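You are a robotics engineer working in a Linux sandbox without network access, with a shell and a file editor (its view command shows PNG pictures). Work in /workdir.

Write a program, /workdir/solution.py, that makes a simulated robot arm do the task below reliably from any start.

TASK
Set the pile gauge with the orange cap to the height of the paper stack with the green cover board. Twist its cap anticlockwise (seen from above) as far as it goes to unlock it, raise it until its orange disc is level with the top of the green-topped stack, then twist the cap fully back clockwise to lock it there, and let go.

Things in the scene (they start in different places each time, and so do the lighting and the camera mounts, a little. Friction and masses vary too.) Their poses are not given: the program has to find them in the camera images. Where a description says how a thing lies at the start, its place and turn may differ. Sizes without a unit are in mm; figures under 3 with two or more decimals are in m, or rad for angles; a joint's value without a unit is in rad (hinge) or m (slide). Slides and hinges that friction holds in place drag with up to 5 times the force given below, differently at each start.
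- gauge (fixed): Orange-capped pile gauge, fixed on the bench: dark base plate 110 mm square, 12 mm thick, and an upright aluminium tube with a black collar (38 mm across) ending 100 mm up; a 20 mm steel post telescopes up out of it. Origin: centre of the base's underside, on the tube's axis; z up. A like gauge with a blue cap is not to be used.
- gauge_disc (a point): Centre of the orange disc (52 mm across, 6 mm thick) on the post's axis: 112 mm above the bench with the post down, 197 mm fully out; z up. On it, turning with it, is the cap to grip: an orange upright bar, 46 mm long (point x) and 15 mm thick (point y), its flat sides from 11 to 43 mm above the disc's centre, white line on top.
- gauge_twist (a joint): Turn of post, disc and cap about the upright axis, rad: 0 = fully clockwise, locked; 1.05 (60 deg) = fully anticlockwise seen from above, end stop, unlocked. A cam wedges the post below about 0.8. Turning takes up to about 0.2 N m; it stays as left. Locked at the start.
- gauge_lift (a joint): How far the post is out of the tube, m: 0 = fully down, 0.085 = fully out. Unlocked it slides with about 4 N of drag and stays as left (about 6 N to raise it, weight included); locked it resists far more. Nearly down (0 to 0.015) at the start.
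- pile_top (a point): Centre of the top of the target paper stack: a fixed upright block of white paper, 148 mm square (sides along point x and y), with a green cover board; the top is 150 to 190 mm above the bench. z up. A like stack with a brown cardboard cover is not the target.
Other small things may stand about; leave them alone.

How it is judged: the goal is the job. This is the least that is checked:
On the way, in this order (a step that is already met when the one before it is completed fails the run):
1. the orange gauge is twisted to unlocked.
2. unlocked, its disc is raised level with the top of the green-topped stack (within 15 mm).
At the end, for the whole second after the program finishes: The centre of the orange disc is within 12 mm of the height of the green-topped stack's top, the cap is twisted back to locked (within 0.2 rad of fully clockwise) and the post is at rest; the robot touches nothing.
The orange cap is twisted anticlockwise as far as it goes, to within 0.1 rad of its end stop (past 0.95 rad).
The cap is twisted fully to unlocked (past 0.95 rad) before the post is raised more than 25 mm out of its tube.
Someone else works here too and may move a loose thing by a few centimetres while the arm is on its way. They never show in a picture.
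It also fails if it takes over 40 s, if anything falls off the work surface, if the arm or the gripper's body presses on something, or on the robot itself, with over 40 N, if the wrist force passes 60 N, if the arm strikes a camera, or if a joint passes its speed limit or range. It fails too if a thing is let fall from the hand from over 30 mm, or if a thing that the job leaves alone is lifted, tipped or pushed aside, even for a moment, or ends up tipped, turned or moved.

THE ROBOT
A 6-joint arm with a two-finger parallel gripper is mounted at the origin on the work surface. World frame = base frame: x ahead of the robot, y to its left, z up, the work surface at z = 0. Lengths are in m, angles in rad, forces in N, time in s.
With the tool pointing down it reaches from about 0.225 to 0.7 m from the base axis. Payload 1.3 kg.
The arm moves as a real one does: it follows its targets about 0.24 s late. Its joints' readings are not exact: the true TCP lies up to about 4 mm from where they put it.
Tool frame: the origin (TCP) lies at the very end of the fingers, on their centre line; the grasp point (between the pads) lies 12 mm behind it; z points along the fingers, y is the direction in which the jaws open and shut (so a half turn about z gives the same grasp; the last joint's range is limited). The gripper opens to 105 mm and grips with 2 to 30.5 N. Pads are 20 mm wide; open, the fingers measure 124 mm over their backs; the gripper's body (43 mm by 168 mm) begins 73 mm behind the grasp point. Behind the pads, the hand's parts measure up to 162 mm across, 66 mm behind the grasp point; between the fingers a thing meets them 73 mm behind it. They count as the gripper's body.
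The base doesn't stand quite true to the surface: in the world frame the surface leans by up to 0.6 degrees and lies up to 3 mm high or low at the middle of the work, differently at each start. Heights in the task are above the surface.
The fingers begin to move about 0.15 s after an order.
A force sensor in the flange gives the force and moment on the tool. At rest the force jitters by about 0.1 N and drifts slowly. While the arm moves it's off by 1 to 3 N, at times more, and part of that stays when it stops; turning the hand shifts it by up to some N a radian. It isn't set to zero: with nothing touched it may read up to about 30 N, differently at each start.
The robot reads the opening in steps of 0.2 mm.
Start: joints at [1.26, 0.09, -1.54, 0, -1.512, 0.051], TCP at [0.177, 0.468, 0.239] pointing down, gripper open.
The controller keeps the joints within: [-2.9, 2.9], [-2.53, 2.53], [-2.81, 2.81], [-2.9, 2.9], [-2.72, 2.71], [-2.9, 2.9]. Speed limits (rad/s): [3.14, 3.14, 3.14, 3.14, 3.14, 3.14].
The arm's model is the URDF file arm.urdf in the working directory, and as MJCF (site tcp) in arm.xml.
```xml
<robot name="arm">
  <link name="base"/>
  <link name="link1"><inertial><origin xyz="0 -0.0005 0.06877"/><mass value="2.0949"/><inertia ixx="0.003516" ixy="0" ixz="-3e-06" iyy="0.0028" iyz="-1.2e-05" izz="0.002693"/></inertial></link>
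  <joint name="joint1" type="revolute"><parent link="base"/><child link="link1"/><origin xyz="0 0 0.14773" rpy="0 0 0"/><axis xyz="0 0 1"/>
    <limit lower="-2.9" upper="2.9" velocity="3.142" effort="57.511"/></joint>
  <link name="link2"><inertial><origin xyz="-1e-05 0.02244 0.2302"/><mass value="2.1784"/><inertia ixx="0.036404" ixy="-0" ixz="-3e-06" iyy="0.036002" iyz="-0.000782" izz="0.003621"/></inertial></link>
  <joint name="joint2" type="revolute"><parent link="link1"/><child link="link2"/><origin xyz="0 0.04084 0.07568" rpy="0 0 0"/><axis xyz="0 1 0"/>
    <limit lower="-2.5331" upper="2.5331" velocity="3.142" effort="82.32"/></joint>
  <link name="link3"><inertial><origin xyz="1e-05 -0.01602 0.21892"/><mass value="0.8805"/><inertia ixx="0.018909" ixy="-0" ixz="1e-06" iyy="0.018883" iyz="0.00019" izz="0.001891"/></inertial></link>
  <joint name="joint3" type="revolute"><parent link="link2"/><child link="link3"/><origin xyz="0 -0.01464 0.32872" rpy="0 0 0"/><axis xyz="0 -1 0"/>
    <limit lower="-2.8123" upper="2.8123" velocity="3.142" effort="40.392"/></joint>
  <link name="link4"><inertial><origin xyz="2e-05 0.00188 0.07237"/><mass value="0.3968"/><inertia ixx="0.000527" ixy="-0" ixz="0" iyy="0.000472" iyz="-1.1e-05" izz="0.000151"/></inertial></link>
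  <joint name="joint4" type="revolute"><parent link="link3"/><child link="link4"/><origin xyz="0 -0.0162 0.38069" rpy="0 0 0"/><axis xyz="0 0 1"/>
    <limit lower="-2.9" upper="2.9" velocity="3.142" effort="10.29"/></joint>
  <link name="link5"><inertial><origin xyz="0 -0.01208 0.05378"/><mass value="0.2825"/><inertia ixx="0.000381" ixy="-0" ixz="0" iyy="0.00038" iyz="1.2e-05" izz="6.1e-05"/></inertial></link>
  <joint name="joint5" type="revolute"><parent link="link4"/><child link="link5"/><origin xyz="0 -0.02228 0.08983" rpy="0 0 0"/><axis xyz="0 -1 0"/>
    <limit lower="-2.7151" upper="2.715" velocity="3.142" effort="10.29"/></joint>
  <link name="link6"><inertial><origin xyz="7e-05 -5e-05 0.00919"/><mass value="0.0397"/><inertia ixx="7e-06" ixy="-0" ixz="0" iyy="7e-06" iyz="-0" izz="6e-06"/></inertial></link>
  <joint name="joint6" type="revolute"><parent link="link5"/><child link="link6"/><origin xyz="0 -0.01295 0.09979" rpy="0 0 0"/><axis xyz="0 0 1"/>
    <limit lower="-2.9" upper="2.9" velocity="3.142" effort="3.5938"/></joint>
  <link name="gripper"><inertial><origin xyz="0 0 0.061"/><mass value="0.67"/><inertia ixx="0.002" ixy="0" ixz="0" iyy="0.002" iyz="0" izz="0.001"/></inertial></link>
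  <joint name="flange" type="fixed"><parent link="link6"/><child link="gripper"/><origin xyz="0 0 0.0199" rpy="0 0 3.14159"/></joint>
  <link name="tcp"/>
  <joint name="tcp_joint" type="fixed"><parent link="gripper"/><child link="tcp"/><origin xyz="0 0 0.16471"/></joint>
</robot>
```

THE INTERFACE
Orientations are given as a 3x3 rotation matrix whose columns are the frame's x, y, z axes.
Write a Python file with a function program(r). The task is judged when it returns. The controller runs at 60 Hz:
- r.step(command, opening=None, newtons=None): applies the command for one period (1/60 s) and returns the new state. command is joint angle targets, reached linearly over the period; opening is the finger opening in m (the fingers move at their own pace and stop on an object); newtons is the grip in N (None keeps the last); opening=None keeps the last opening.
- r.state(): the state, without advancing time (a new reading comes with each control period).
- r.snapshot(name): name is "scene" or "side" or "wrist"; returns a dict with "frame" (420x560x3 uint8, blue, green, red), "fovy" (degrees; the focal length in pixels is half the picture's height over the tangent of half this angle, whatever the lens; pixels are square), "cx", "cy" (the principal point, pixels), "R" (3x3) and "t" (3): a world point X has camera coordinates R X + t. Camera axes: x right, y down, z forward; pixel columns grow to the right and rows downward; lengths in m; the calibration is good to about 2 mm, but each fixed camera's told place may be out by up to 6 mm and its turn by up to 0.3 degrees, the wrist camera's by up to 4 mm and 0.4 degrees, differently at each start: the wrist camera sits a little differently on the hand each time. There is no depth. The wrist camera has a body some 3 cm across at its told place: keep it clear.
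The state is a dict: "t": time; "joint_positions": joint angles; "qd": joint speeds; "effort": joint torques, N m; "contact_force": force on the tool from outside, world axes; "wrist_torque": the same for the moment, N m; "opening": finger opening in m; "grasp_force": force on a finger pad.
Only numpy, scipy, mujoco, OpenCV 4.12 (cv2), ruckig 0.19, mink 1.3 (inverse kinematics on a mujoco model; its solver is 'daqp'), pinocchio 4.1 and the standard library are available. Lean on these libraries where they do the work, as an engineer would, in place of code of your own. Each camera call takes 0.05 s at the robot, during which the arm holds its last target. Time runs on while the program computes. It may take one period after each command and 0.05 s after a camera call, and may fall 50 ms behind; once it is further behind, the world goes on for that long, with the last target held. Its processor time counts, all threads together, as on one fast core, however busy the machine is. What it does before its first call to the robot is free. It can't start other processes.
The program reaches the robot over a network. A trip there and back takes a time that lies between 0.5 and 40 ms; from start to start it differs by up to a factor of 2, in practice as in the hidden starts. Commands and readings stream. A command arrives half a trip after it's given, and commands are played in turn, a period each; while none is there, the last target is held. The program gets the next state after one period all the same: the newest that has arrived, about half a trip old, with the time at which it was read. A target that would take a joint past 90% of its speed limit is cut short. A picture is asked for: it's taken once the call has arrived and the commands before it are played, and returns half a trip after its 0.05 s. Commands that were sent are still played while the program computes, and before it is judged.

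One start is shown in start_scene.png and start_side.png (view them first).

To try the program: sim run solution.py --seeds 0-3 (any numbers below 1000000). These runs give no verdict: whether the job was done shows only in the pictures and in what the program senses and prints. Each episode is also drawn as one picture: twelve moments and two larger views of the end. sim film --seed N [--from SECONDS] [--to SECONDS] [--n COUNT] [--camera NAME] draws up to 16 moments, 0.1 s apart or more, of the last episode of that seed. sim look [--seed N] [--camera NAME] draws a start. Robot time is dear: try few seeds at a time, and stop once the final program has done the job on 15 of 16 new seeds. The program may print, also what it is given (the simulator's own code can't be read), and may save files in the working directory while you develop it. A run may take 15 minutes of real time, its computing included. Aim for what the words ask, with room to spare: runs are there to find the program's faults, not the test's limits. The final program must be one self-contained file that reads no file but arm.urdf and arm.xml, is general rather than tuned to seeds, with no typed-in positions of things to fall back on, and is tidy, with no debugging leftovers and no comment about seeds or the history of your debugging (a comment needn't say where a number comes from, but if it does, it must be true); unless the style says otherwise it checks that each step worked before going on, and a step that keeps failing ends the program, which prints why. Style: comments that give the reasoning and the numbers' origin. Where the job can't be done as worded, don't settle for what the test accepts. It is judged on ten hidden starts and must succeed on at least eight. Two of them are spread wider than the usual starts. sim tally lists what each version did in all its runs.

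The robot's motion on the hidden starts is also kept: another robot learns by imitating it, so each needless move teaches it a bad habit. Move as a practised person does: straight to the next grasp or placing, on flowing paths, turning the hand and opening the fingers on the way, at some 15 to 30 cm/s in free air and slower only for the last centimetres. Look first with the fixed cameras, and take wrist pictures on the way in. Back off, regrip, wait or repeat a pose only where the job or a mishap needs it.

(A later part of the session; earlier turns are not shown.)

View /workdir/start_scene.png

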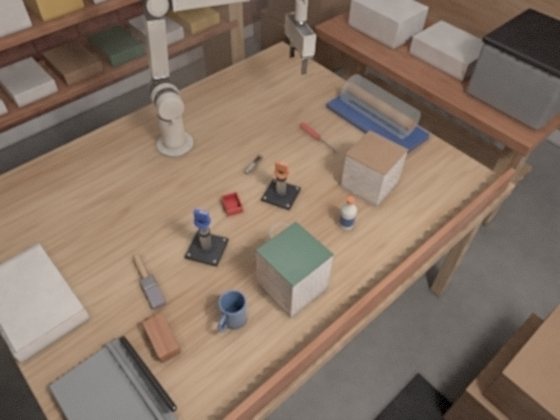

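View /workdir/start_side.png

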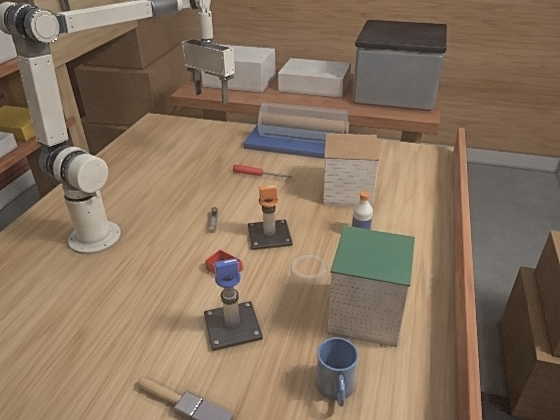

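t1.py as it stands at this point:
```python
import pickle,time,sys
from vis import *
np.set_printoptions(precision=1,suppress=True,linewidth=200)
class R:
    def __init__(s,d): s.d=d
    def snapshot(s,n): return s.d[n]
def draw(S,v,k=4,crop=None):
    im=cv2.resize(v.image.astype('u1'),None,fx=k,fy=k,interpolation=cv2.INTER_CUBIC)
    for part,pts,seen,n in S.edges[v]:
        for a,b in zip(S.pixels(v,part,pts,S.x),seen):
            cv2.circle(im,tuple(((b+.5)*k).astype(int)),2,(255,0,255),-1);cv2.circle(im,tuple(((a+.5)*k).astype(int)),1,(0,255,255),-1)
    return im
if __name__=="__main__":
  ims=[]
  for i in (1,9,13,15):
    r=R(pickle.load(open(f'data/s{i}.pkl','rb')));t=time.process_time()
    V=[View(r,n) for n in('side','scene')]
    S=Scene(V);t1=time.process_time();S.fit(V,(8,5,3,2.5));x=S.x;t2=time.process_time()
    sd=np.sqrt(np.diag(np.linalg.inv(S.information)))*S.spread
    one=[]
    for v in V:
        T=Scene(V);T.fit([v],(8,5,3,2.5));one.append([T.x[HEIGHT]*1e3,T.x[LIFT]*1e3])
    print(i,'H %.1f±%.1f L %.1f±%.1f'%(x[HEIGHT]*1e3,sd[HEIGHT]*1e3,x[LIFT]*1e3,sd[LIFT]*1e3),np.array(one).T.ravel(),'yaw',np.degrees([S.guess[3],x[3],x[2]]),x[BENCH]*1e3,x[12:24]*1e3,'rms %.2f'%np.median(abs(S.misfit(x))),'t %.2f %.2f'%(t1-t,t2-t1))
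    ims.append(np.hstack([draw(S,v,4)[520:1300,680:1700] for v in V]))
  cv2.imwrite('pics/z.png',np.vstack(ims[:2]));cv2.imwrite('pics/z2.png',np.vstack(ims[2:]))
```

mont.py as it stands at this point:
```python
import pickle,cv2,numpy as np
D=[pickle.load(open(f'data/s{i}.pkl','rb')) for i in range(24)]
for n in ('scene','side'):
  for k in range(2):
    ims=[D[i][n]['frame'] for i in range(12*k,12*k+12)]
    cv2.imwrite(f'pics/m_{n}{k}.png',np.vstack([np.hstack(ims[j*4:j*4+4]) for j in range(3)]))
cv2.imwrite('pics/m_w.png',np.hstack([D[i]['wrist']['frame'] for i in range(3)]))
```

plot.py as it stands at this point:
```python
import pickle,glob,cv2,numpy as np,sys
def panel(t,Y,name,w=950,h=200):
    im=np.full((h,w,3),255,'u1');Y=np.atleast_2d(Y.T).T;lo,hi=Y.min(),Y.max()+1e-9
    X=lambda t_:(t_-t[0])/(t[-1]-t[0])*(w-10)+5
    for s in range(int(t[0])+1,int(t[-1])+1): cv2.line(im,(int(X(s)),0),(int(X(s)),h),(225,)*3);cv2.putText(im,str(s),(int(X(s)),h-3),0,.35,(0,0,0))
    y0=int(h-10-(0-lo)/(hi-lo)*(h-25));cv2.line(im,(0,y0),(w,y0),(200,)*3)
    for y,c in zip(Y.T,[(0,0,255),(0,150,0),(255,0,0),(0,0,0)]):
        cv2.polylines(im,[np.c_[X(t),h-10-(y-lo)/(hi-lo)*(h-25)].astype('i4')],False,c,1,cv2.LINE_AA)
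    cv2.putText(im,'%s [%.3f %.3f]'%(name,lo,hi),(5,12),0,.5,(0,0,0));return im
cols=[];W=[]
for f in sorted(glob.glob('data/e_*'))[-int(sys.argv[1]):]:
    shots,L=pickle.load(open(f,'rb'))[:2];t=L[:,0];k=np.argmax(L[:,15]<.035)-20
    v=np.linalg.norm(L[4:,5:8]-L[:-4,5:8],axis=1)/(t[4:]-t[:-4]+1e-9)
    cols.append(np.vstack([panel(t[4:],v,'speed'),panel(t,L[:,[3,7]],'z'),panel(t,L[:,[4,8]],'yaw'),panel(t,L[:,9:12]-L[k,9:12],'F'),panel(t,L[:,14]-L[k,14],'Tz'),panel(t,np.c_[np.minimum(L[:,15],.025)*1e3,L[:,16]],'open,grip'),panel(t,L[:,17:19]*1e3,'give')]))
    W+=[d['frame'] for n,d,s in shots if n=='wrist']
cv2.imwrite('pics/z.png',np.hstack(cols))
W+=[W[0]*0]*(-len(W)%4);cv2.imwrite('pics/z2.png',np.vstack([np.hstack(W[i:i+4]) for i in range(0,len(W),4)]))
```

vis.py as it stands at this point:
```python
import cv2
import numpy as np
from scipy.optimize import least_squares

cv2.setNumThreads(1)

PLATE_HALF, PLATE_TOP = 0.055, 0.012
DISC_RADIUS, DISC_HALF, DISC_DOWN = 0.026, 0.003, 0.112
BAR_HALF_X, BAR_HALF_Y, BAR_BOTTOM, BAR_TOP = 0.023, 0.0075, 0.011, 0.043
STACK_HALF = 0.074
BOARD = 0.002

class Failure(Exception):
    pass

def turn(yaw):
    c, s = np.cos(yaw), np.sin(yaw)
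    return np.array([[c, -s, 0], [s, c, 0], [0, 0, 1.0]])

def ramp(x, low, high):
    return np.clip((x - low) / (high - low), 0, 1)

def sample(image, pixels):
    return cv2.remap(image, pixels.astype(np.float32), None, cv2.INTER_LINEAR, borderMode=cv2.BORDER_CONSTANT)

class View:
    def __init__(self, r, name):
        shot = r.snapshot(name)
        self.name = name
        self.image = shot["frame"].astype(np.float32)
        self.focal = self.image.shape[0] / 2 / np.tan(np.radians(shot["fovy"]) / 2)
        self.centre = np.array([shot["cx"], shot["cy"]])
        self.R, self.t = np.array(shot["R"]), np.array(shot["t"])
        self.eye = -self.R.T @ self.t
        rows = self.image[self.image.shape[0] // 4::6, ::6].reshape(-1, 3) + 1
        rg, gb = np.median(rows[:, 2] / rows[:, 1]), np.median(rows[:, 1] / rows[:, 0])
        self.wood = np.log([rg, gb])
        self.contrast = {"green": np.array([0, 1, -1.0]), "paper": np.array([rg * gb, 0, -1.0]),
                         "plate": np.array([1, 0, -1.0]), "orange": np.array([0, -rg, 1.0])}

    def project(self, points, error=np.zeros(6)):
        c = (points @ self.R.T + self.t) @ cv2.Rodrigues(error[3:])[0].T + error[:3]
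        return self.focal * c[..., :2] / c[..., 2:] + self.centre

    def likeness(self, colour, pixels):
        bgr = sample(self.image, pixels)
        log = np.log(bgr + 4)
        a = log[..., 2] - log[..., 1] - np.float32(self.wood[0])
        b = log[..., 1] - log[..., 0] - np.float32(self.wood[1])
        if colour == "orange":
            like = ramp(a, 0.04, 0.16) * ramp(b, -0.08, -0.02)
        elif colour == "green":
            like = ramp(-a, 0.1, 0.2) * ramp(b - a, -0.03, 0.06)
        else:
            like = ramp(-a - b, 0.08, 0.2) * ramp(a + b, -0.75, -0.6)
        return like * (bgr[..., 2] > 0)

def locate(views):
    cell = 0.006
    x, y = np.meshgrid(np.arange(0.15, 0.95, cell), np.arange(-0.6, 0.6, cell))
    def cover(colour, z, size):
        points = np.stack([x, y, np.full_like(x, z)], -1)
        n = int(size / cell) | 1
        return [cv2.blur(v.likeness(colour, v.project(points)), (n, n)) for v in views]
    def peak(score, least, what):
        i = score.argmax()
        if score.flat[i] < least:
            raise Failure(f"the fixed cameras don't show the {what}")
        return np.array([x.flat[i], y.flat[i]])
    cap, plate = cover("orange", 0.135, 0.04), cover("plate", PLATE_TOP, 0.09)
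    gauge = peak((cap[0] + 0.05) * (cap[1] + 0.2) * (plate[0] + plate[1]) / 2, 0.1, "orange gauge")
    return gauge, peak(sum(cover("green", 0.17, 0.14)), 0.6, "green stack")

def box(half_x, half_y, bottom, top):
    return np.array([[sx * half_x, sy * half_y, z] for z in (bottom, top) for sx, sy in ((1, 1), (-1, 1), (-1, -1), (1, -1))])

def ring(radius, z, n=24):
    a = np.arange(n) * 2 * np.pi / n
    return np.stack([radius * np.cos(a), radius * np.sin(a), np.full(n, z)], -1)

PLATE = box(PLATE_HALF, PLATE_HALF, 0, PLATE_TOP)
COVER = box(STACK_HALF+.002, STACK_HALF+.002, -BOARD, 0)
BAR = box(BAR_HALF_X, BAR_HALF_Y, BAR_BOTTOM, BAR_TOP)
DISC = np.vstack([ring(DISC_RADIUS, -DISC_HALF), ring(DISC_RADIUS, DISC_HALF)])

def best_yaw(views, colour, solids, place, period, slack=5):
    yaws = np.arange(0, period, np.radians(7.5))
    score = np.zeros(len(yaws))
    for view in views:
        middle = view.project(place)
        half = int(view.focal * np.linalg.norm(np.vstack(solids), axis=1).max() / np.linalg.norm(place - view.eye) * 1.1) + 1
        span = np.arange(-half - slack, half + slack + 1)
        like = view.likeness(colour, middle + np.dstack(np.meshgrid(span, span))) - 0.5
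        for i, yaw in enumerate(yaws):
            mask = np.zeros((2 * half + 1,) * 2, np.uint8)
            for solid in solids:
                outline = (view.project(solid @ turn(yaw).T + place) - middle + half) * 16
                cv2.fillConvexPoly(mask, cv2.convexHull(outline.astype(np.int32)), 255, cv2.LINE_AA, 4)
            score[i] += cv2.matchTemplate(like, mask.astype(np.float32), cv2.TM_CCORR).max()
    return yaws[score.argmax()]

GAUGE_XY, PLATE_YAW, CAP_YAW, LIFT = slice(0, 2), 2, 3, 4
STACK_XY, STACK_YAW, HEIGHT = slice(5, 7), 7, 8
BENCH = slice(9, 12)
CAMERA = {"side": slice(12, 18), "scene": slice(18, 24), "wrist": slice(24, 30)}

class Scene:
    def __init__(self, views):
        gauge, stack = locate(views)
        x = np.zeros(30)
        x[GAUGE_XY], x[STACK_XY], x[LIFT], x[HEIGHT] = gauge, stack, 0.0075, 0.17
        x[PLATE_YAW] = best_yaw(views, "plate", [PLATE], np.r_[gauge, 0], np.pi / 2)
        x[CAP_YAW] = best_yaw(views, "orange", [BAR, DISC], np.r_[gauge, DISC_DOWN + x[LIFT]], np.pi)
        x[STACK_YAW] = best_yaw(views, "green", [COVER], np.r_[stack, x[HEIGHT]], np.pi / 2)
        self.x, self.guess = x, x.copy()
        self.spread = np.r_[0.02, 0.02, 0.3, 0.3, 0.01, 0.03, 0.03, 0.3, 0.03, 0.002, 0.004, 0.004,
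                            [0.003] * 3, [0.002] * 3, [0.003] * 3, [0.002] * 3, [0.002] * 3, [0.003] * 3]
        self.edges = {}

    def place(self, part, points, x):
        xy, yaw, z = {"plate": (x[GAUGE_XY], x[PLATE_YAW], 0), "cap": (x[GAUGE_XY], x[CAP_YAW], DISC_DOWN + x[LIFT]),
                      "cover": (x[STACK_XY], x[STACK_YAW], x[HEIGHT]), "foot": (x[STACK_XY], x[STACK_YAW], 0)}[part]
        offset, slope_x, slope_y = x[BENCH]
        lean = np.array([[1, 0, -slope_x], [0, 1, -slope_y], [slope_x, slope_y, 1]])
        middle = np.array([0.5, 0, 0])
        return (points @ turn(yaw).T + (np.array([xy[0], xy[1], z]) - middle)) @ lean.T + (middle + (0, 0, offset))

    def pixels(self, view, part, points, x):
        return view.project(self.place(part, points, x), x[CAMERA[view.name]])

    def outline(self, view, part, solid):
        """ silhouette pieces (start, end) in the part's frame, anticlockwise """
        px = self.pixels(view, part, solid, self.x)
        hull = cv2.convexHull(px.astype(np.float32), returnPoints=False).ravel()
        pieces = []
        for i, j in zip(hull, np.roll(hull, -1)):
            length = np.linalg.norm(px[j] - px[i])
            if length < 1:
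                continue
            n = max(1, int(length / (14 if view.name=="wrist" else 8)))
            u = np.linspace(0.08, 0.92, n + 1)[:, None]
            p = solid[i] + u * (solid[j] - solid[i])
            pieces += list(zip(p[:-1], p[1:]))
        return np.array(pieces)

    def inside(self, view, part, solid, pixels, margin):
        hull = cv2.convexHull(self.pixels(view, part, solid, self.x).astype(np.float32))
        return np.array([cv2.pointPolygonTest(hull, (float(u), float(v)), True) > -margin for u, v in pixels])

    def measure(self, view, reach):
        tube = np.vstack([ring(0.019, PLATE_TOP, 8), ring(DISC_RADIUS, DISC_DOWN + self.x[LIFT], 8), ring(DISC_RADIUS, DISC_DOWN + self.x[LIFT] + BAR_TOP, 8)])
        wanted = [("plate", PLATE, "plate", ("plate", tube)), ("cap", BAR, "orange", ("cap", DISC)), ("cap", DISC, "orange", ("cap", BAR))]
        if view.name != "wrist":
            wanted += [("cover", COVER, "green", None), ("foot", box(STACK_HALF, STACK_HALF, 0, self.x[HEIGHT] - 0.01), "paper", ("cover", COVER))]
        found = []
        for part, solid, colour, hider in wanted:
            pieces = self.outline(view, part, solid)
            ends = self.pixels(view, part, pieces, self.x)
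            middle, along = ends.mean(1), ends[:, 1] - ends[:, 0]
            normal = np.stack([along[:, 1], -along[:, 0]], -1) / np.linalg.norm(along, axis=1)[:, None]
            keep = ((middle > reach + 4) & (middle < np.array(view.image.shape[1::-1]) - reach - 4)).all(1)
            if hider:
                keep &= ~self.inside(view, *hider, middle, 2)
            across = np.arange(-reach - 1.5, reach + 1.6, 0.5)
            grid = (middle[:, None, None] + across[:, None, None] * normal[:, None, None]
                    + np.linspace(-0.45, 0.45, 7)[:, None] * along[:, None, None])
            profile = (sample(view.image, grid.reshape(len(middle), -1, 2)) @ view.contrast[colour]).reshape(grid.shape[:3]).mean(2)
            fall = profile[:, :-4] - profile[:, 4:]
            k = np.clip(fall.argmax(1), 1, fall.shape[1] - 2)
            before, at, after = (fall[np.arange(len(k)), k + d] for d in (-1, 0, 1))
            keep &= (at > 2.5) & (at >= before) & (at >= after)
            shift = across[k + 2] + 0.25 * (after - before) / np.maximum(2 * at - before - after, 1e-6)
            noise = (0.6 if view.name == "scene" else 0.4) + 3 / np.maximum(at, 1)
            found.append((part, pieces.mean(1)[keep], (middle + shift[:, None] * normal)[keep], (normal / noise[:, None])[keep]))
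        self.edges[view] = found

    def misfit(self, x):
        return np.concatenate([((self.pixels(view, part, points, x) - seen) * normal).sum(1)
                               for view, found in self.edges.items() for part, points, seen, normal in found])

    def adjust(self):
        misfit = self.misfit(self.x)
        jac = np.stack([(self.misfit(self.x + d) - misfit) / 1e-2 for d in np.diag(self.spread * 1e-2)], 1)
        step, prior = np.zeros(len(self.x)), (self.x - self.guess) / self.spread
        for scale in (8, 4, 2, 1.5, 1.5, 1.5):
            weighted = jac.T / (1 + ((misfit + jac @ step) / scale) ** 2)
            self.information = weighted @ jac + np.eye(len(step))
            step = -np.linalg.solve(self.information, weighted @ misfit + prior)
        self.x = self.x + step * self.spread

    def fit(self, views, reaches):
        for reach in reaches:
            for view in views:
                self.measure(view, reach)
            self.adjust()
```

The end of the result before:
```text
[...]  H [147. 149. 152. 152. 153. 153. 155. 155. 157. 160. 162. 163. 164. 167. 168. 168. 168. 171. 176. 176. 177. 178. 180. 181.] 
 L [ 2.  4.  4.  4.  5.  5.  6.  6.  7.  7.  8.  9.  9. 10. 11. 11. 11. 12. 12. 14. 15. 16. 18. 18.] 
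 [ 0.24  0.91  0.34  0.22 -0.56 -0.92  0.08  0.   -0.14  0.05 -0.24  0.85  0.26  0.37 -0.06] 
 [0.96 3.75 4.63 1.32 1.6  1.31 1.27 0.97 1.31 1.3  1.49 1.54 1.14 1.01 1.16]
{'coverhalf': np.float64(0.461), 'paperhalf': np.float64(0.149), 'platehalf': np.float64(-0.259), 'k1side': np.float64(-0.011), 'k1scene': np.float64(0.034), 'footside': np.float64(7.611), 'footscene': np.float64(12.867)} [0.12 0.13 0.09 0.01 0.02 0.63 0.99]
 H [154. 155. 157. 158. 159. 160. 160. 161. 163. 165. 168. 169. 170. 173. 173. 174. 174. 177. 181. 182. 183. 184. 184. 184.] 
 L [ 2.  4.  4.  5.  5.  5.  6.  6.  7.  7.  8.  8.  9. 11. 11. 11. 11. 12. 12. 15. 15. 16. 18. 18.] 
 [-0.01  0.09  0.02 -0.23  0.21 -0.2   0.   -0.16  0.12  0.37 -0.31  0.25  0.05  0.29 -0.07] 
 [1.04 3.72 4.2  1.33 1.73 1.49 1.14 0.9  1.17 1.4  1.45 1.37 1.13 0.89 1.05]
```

```bash
cd /workdir; sed -i 's/profile = (sample(view.image, grid.reshape(len(middle), -1, 2)) @ view.contrast\[colour\])/profile = (sample(view.image, grid.reshape(len(middle), -1, 2))**2.2 @ view.contrast[colour]\/(2.2*110**1.2))/; s/"paper": np.array(\[rg \* gb,/"paper": np.array([(rg * gb)**2.2,/; s/\[0, -rg, 1.0\]/[0, -rg**2.2, 1.0]/' vis.py
cat > t4.py <<'E'
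from t1 import *
rows={'side':[],'scene':[]}
for i in range(24):
    r=R(pickle.load(open(f'data/s{i}.pkl','rb')));V=[View(r,n) for n in('side','scene')]
    S=Scene(V);S.fit(V,(8,5,3,2.5))
    for v in V:
        # face most towards the camera, rectified: 1 px = 1 mm
        best=max(range(4),key=lambda k:(turn(S.x[7]+k*np.pi/2)[:2,0])@(v.eye[:2]-S.x[5:7]))
        y,z=np.meshgrid(np.arange(-.085,.085,.001),np.arange(.04,-.04,-.0005))
        P=np.dstack([y*0+.074,y,z])@turn(best*np.pi/2).T
        im=sample(v.image,S.pixels(v,'foot',P,S.x));im=np.clip(im*150/im.mean(),0,255).astype('u1');im[80,:12]=im[80,-12:]=(255,0,255);rows[v.name].append(im)
A=rows['side']+rows['scene']
cv2.imwrite('pics/z.png',cv2.resize(np.vstack([np.hstack(A[j*8:j*8+8]) for j in range(6)]),None,fx=1.45,fy=1.45))
E
OMP_NUM_THREADS=1 python t4.py
```

View /workdir/pics/z.png

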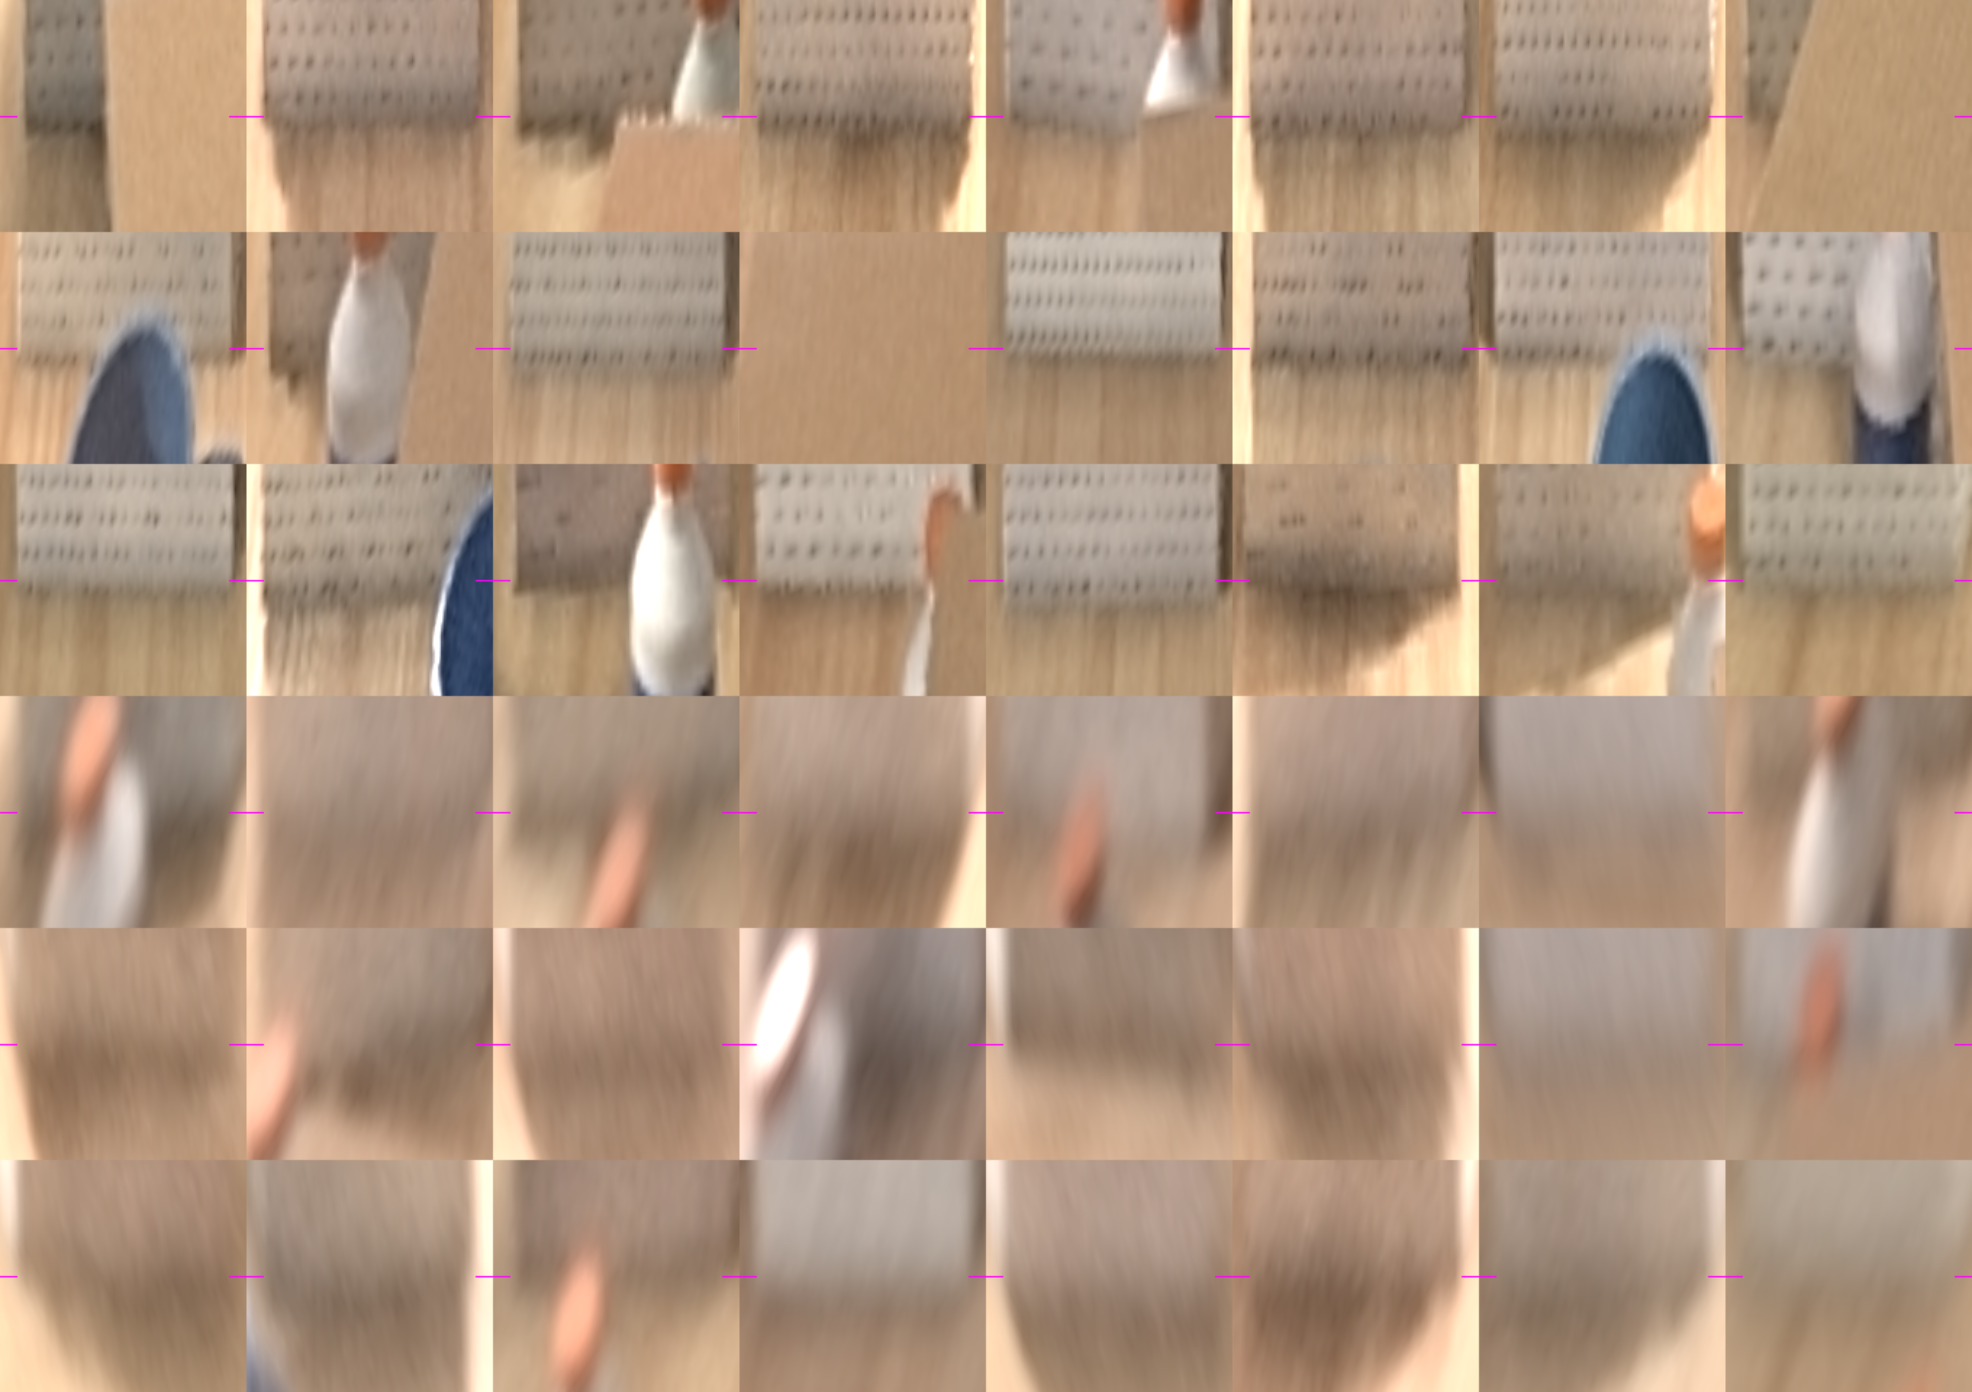

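```bash
cd /workdir; python - <<'E'
s=open('vis.py').read()
a=s.index('        self.contrast = {');b=s.index('    def project')
s=s[:a]+'''
    def contrast(self, colour, pixels):
        bgr = sample(self.image, pixels)
        if colour == "paper":
            return 100 * np.log((bgr[..., 0] + 2) / (bgr[..., 2] + 2))
        light = 50 * (bgr / 110) ** 2.2
        red_of_wood = np.exp(2.2 * self.wood[0])
        return light @ {"green": (0, 1, -1), "plate": (1, 0, -1), "orange": (0, -red_of_wood, 1), "white": (0, red_of_wood, -1)}[colour]

'''+s[b:]
a=s.index('profile = (sample');b=s.index('.reshape(grid.shape[:3])')
s=s[:a]+'profile = view.contrast(colour, grid.reshape(len(middle), -1, 2))'+s[b:]
s=s.replace('STACK_HALF+.002','STACK_HALF+.0025')
s=s.replace('+ 3 / np.maximum(at, 1)','+ 3 / np.maximum(at, 1)\n            noise *= np.sqrt(np.maximum(6 / np.linalg.norm(along, axis=1), 1))')
open('vis.py','w').write(s)
E
OMP_NUM_THREADS=1 python t2.py; OMP_NUM_THREADS=1 python t4.py
```

View /workdir/pics/z.png

```text
{'coverhalf': np.float64(0.098), 'paperhalf': np.float64(-1.593), 'platehalf': np.float64(-0.236), 'k1side': np.float64(0.0), 'k1scene': np.float64(0.0), 'footside': np.float64(0.0), 'footscene': np.float64(0.0)} [0.09 0.12 0.08]
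 H [151. 153. 154. 156. 157. 157. 158. 162. 163. 164. 164. 166. 166. 167. 170. 171. 173. 174. 179. 179. 179. 180. 181. 182.] 
 L [ 1.  1.  4.  4.  4.  4.  4.  5.  5.  6.  7.  8.  8.  9. 10. 10. 10. 11. 11. 12. 14. 16. 17. 17.] 
 [-0.04  0.37  0.15 -0.07 -0.01 -0.39  0.    0.09  0.18  0.25 -0.15  0.59  0.03  0.15 -0.26] 
 [0.82 2.89 4.14 1.61 1.31 1.45 1.22 0.86 0.95 1.58 1.56 1.66 1.25 1.   0.73]
{'coverhalf': np.float64(0.292), 'paperhalf': np.float64(-1.324), 'platehalf': np.float64(-0.085), 'k1side': np.float64(-0.033), 'k1scene': np.float64(-0.066), 'footside': np.float64(0.0), 'footscene': np.float64(0.0)} [0.11 0.14 0.1  0.01 0.02]
 H [151. 153. 154. 156. 157. 158. 158. 162. 163. 165. 165. 166. 166. 167. 171. 171. 173. 174. 179. 179. 179. 180. 181. 182.] 
 L [ 1.  2.  4.  5.  5.  5.  5.  6.  6.  7.  7.  8.  9.  9. 10. 10. 11. 11. 11. 12. 14. 16. 17. 18.] 
 [-0.05  0.37 -0.08 -0.1   0.02 -0.24 -0.07  0.05  0.21  0.22 -0.13  0.45  0.01  0.15 -0.27] 
 [0.81 2.83 4.12 1.61 1.33 1.44 1.22 0.82 0.93 1.57 1.55 1.61 1.25 0.98 0.73]
{'coverhalf': np.float64(0.064), 'paperhalf': np.float64(-1.403), 'platehalf': np.float64(-0.094), 'k1side': np.float64(-0.033), 'k1scene': np.float64(-0.009), 'footside': np.float64(3.104), 'footscene': np.float64(4.533)} [0.12 0.14 0.1  0.01 0.03 0.71 1.09]
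 H [153. 156. 157. 159. 159. 160. 161. 164. 166. 167. 167. 168. 169. 170. 173. 174. 176. 176. 181. 182. 182. 182. 183. 184.] 
 L [ 1.  2.  4.  4.  5.  5.  5.  6.  6.  7.  7.  8.  9.  9. 10. 11. 11. 11. 11. 12. 14. 16. 17. 18.] 
 [-0.16 -0.1  -0.29 -0.32  0.35  0.03 -0.13 -0.03  0.34  0.4  -0.15  0.21 -0.06  0.13 -0.28] 
 [0.82 2.78 3.91 1.67 1.37 1.51 1.17 0.78 0.92 1.64 1.52 1.65 1.24 0.94 0.73]
```

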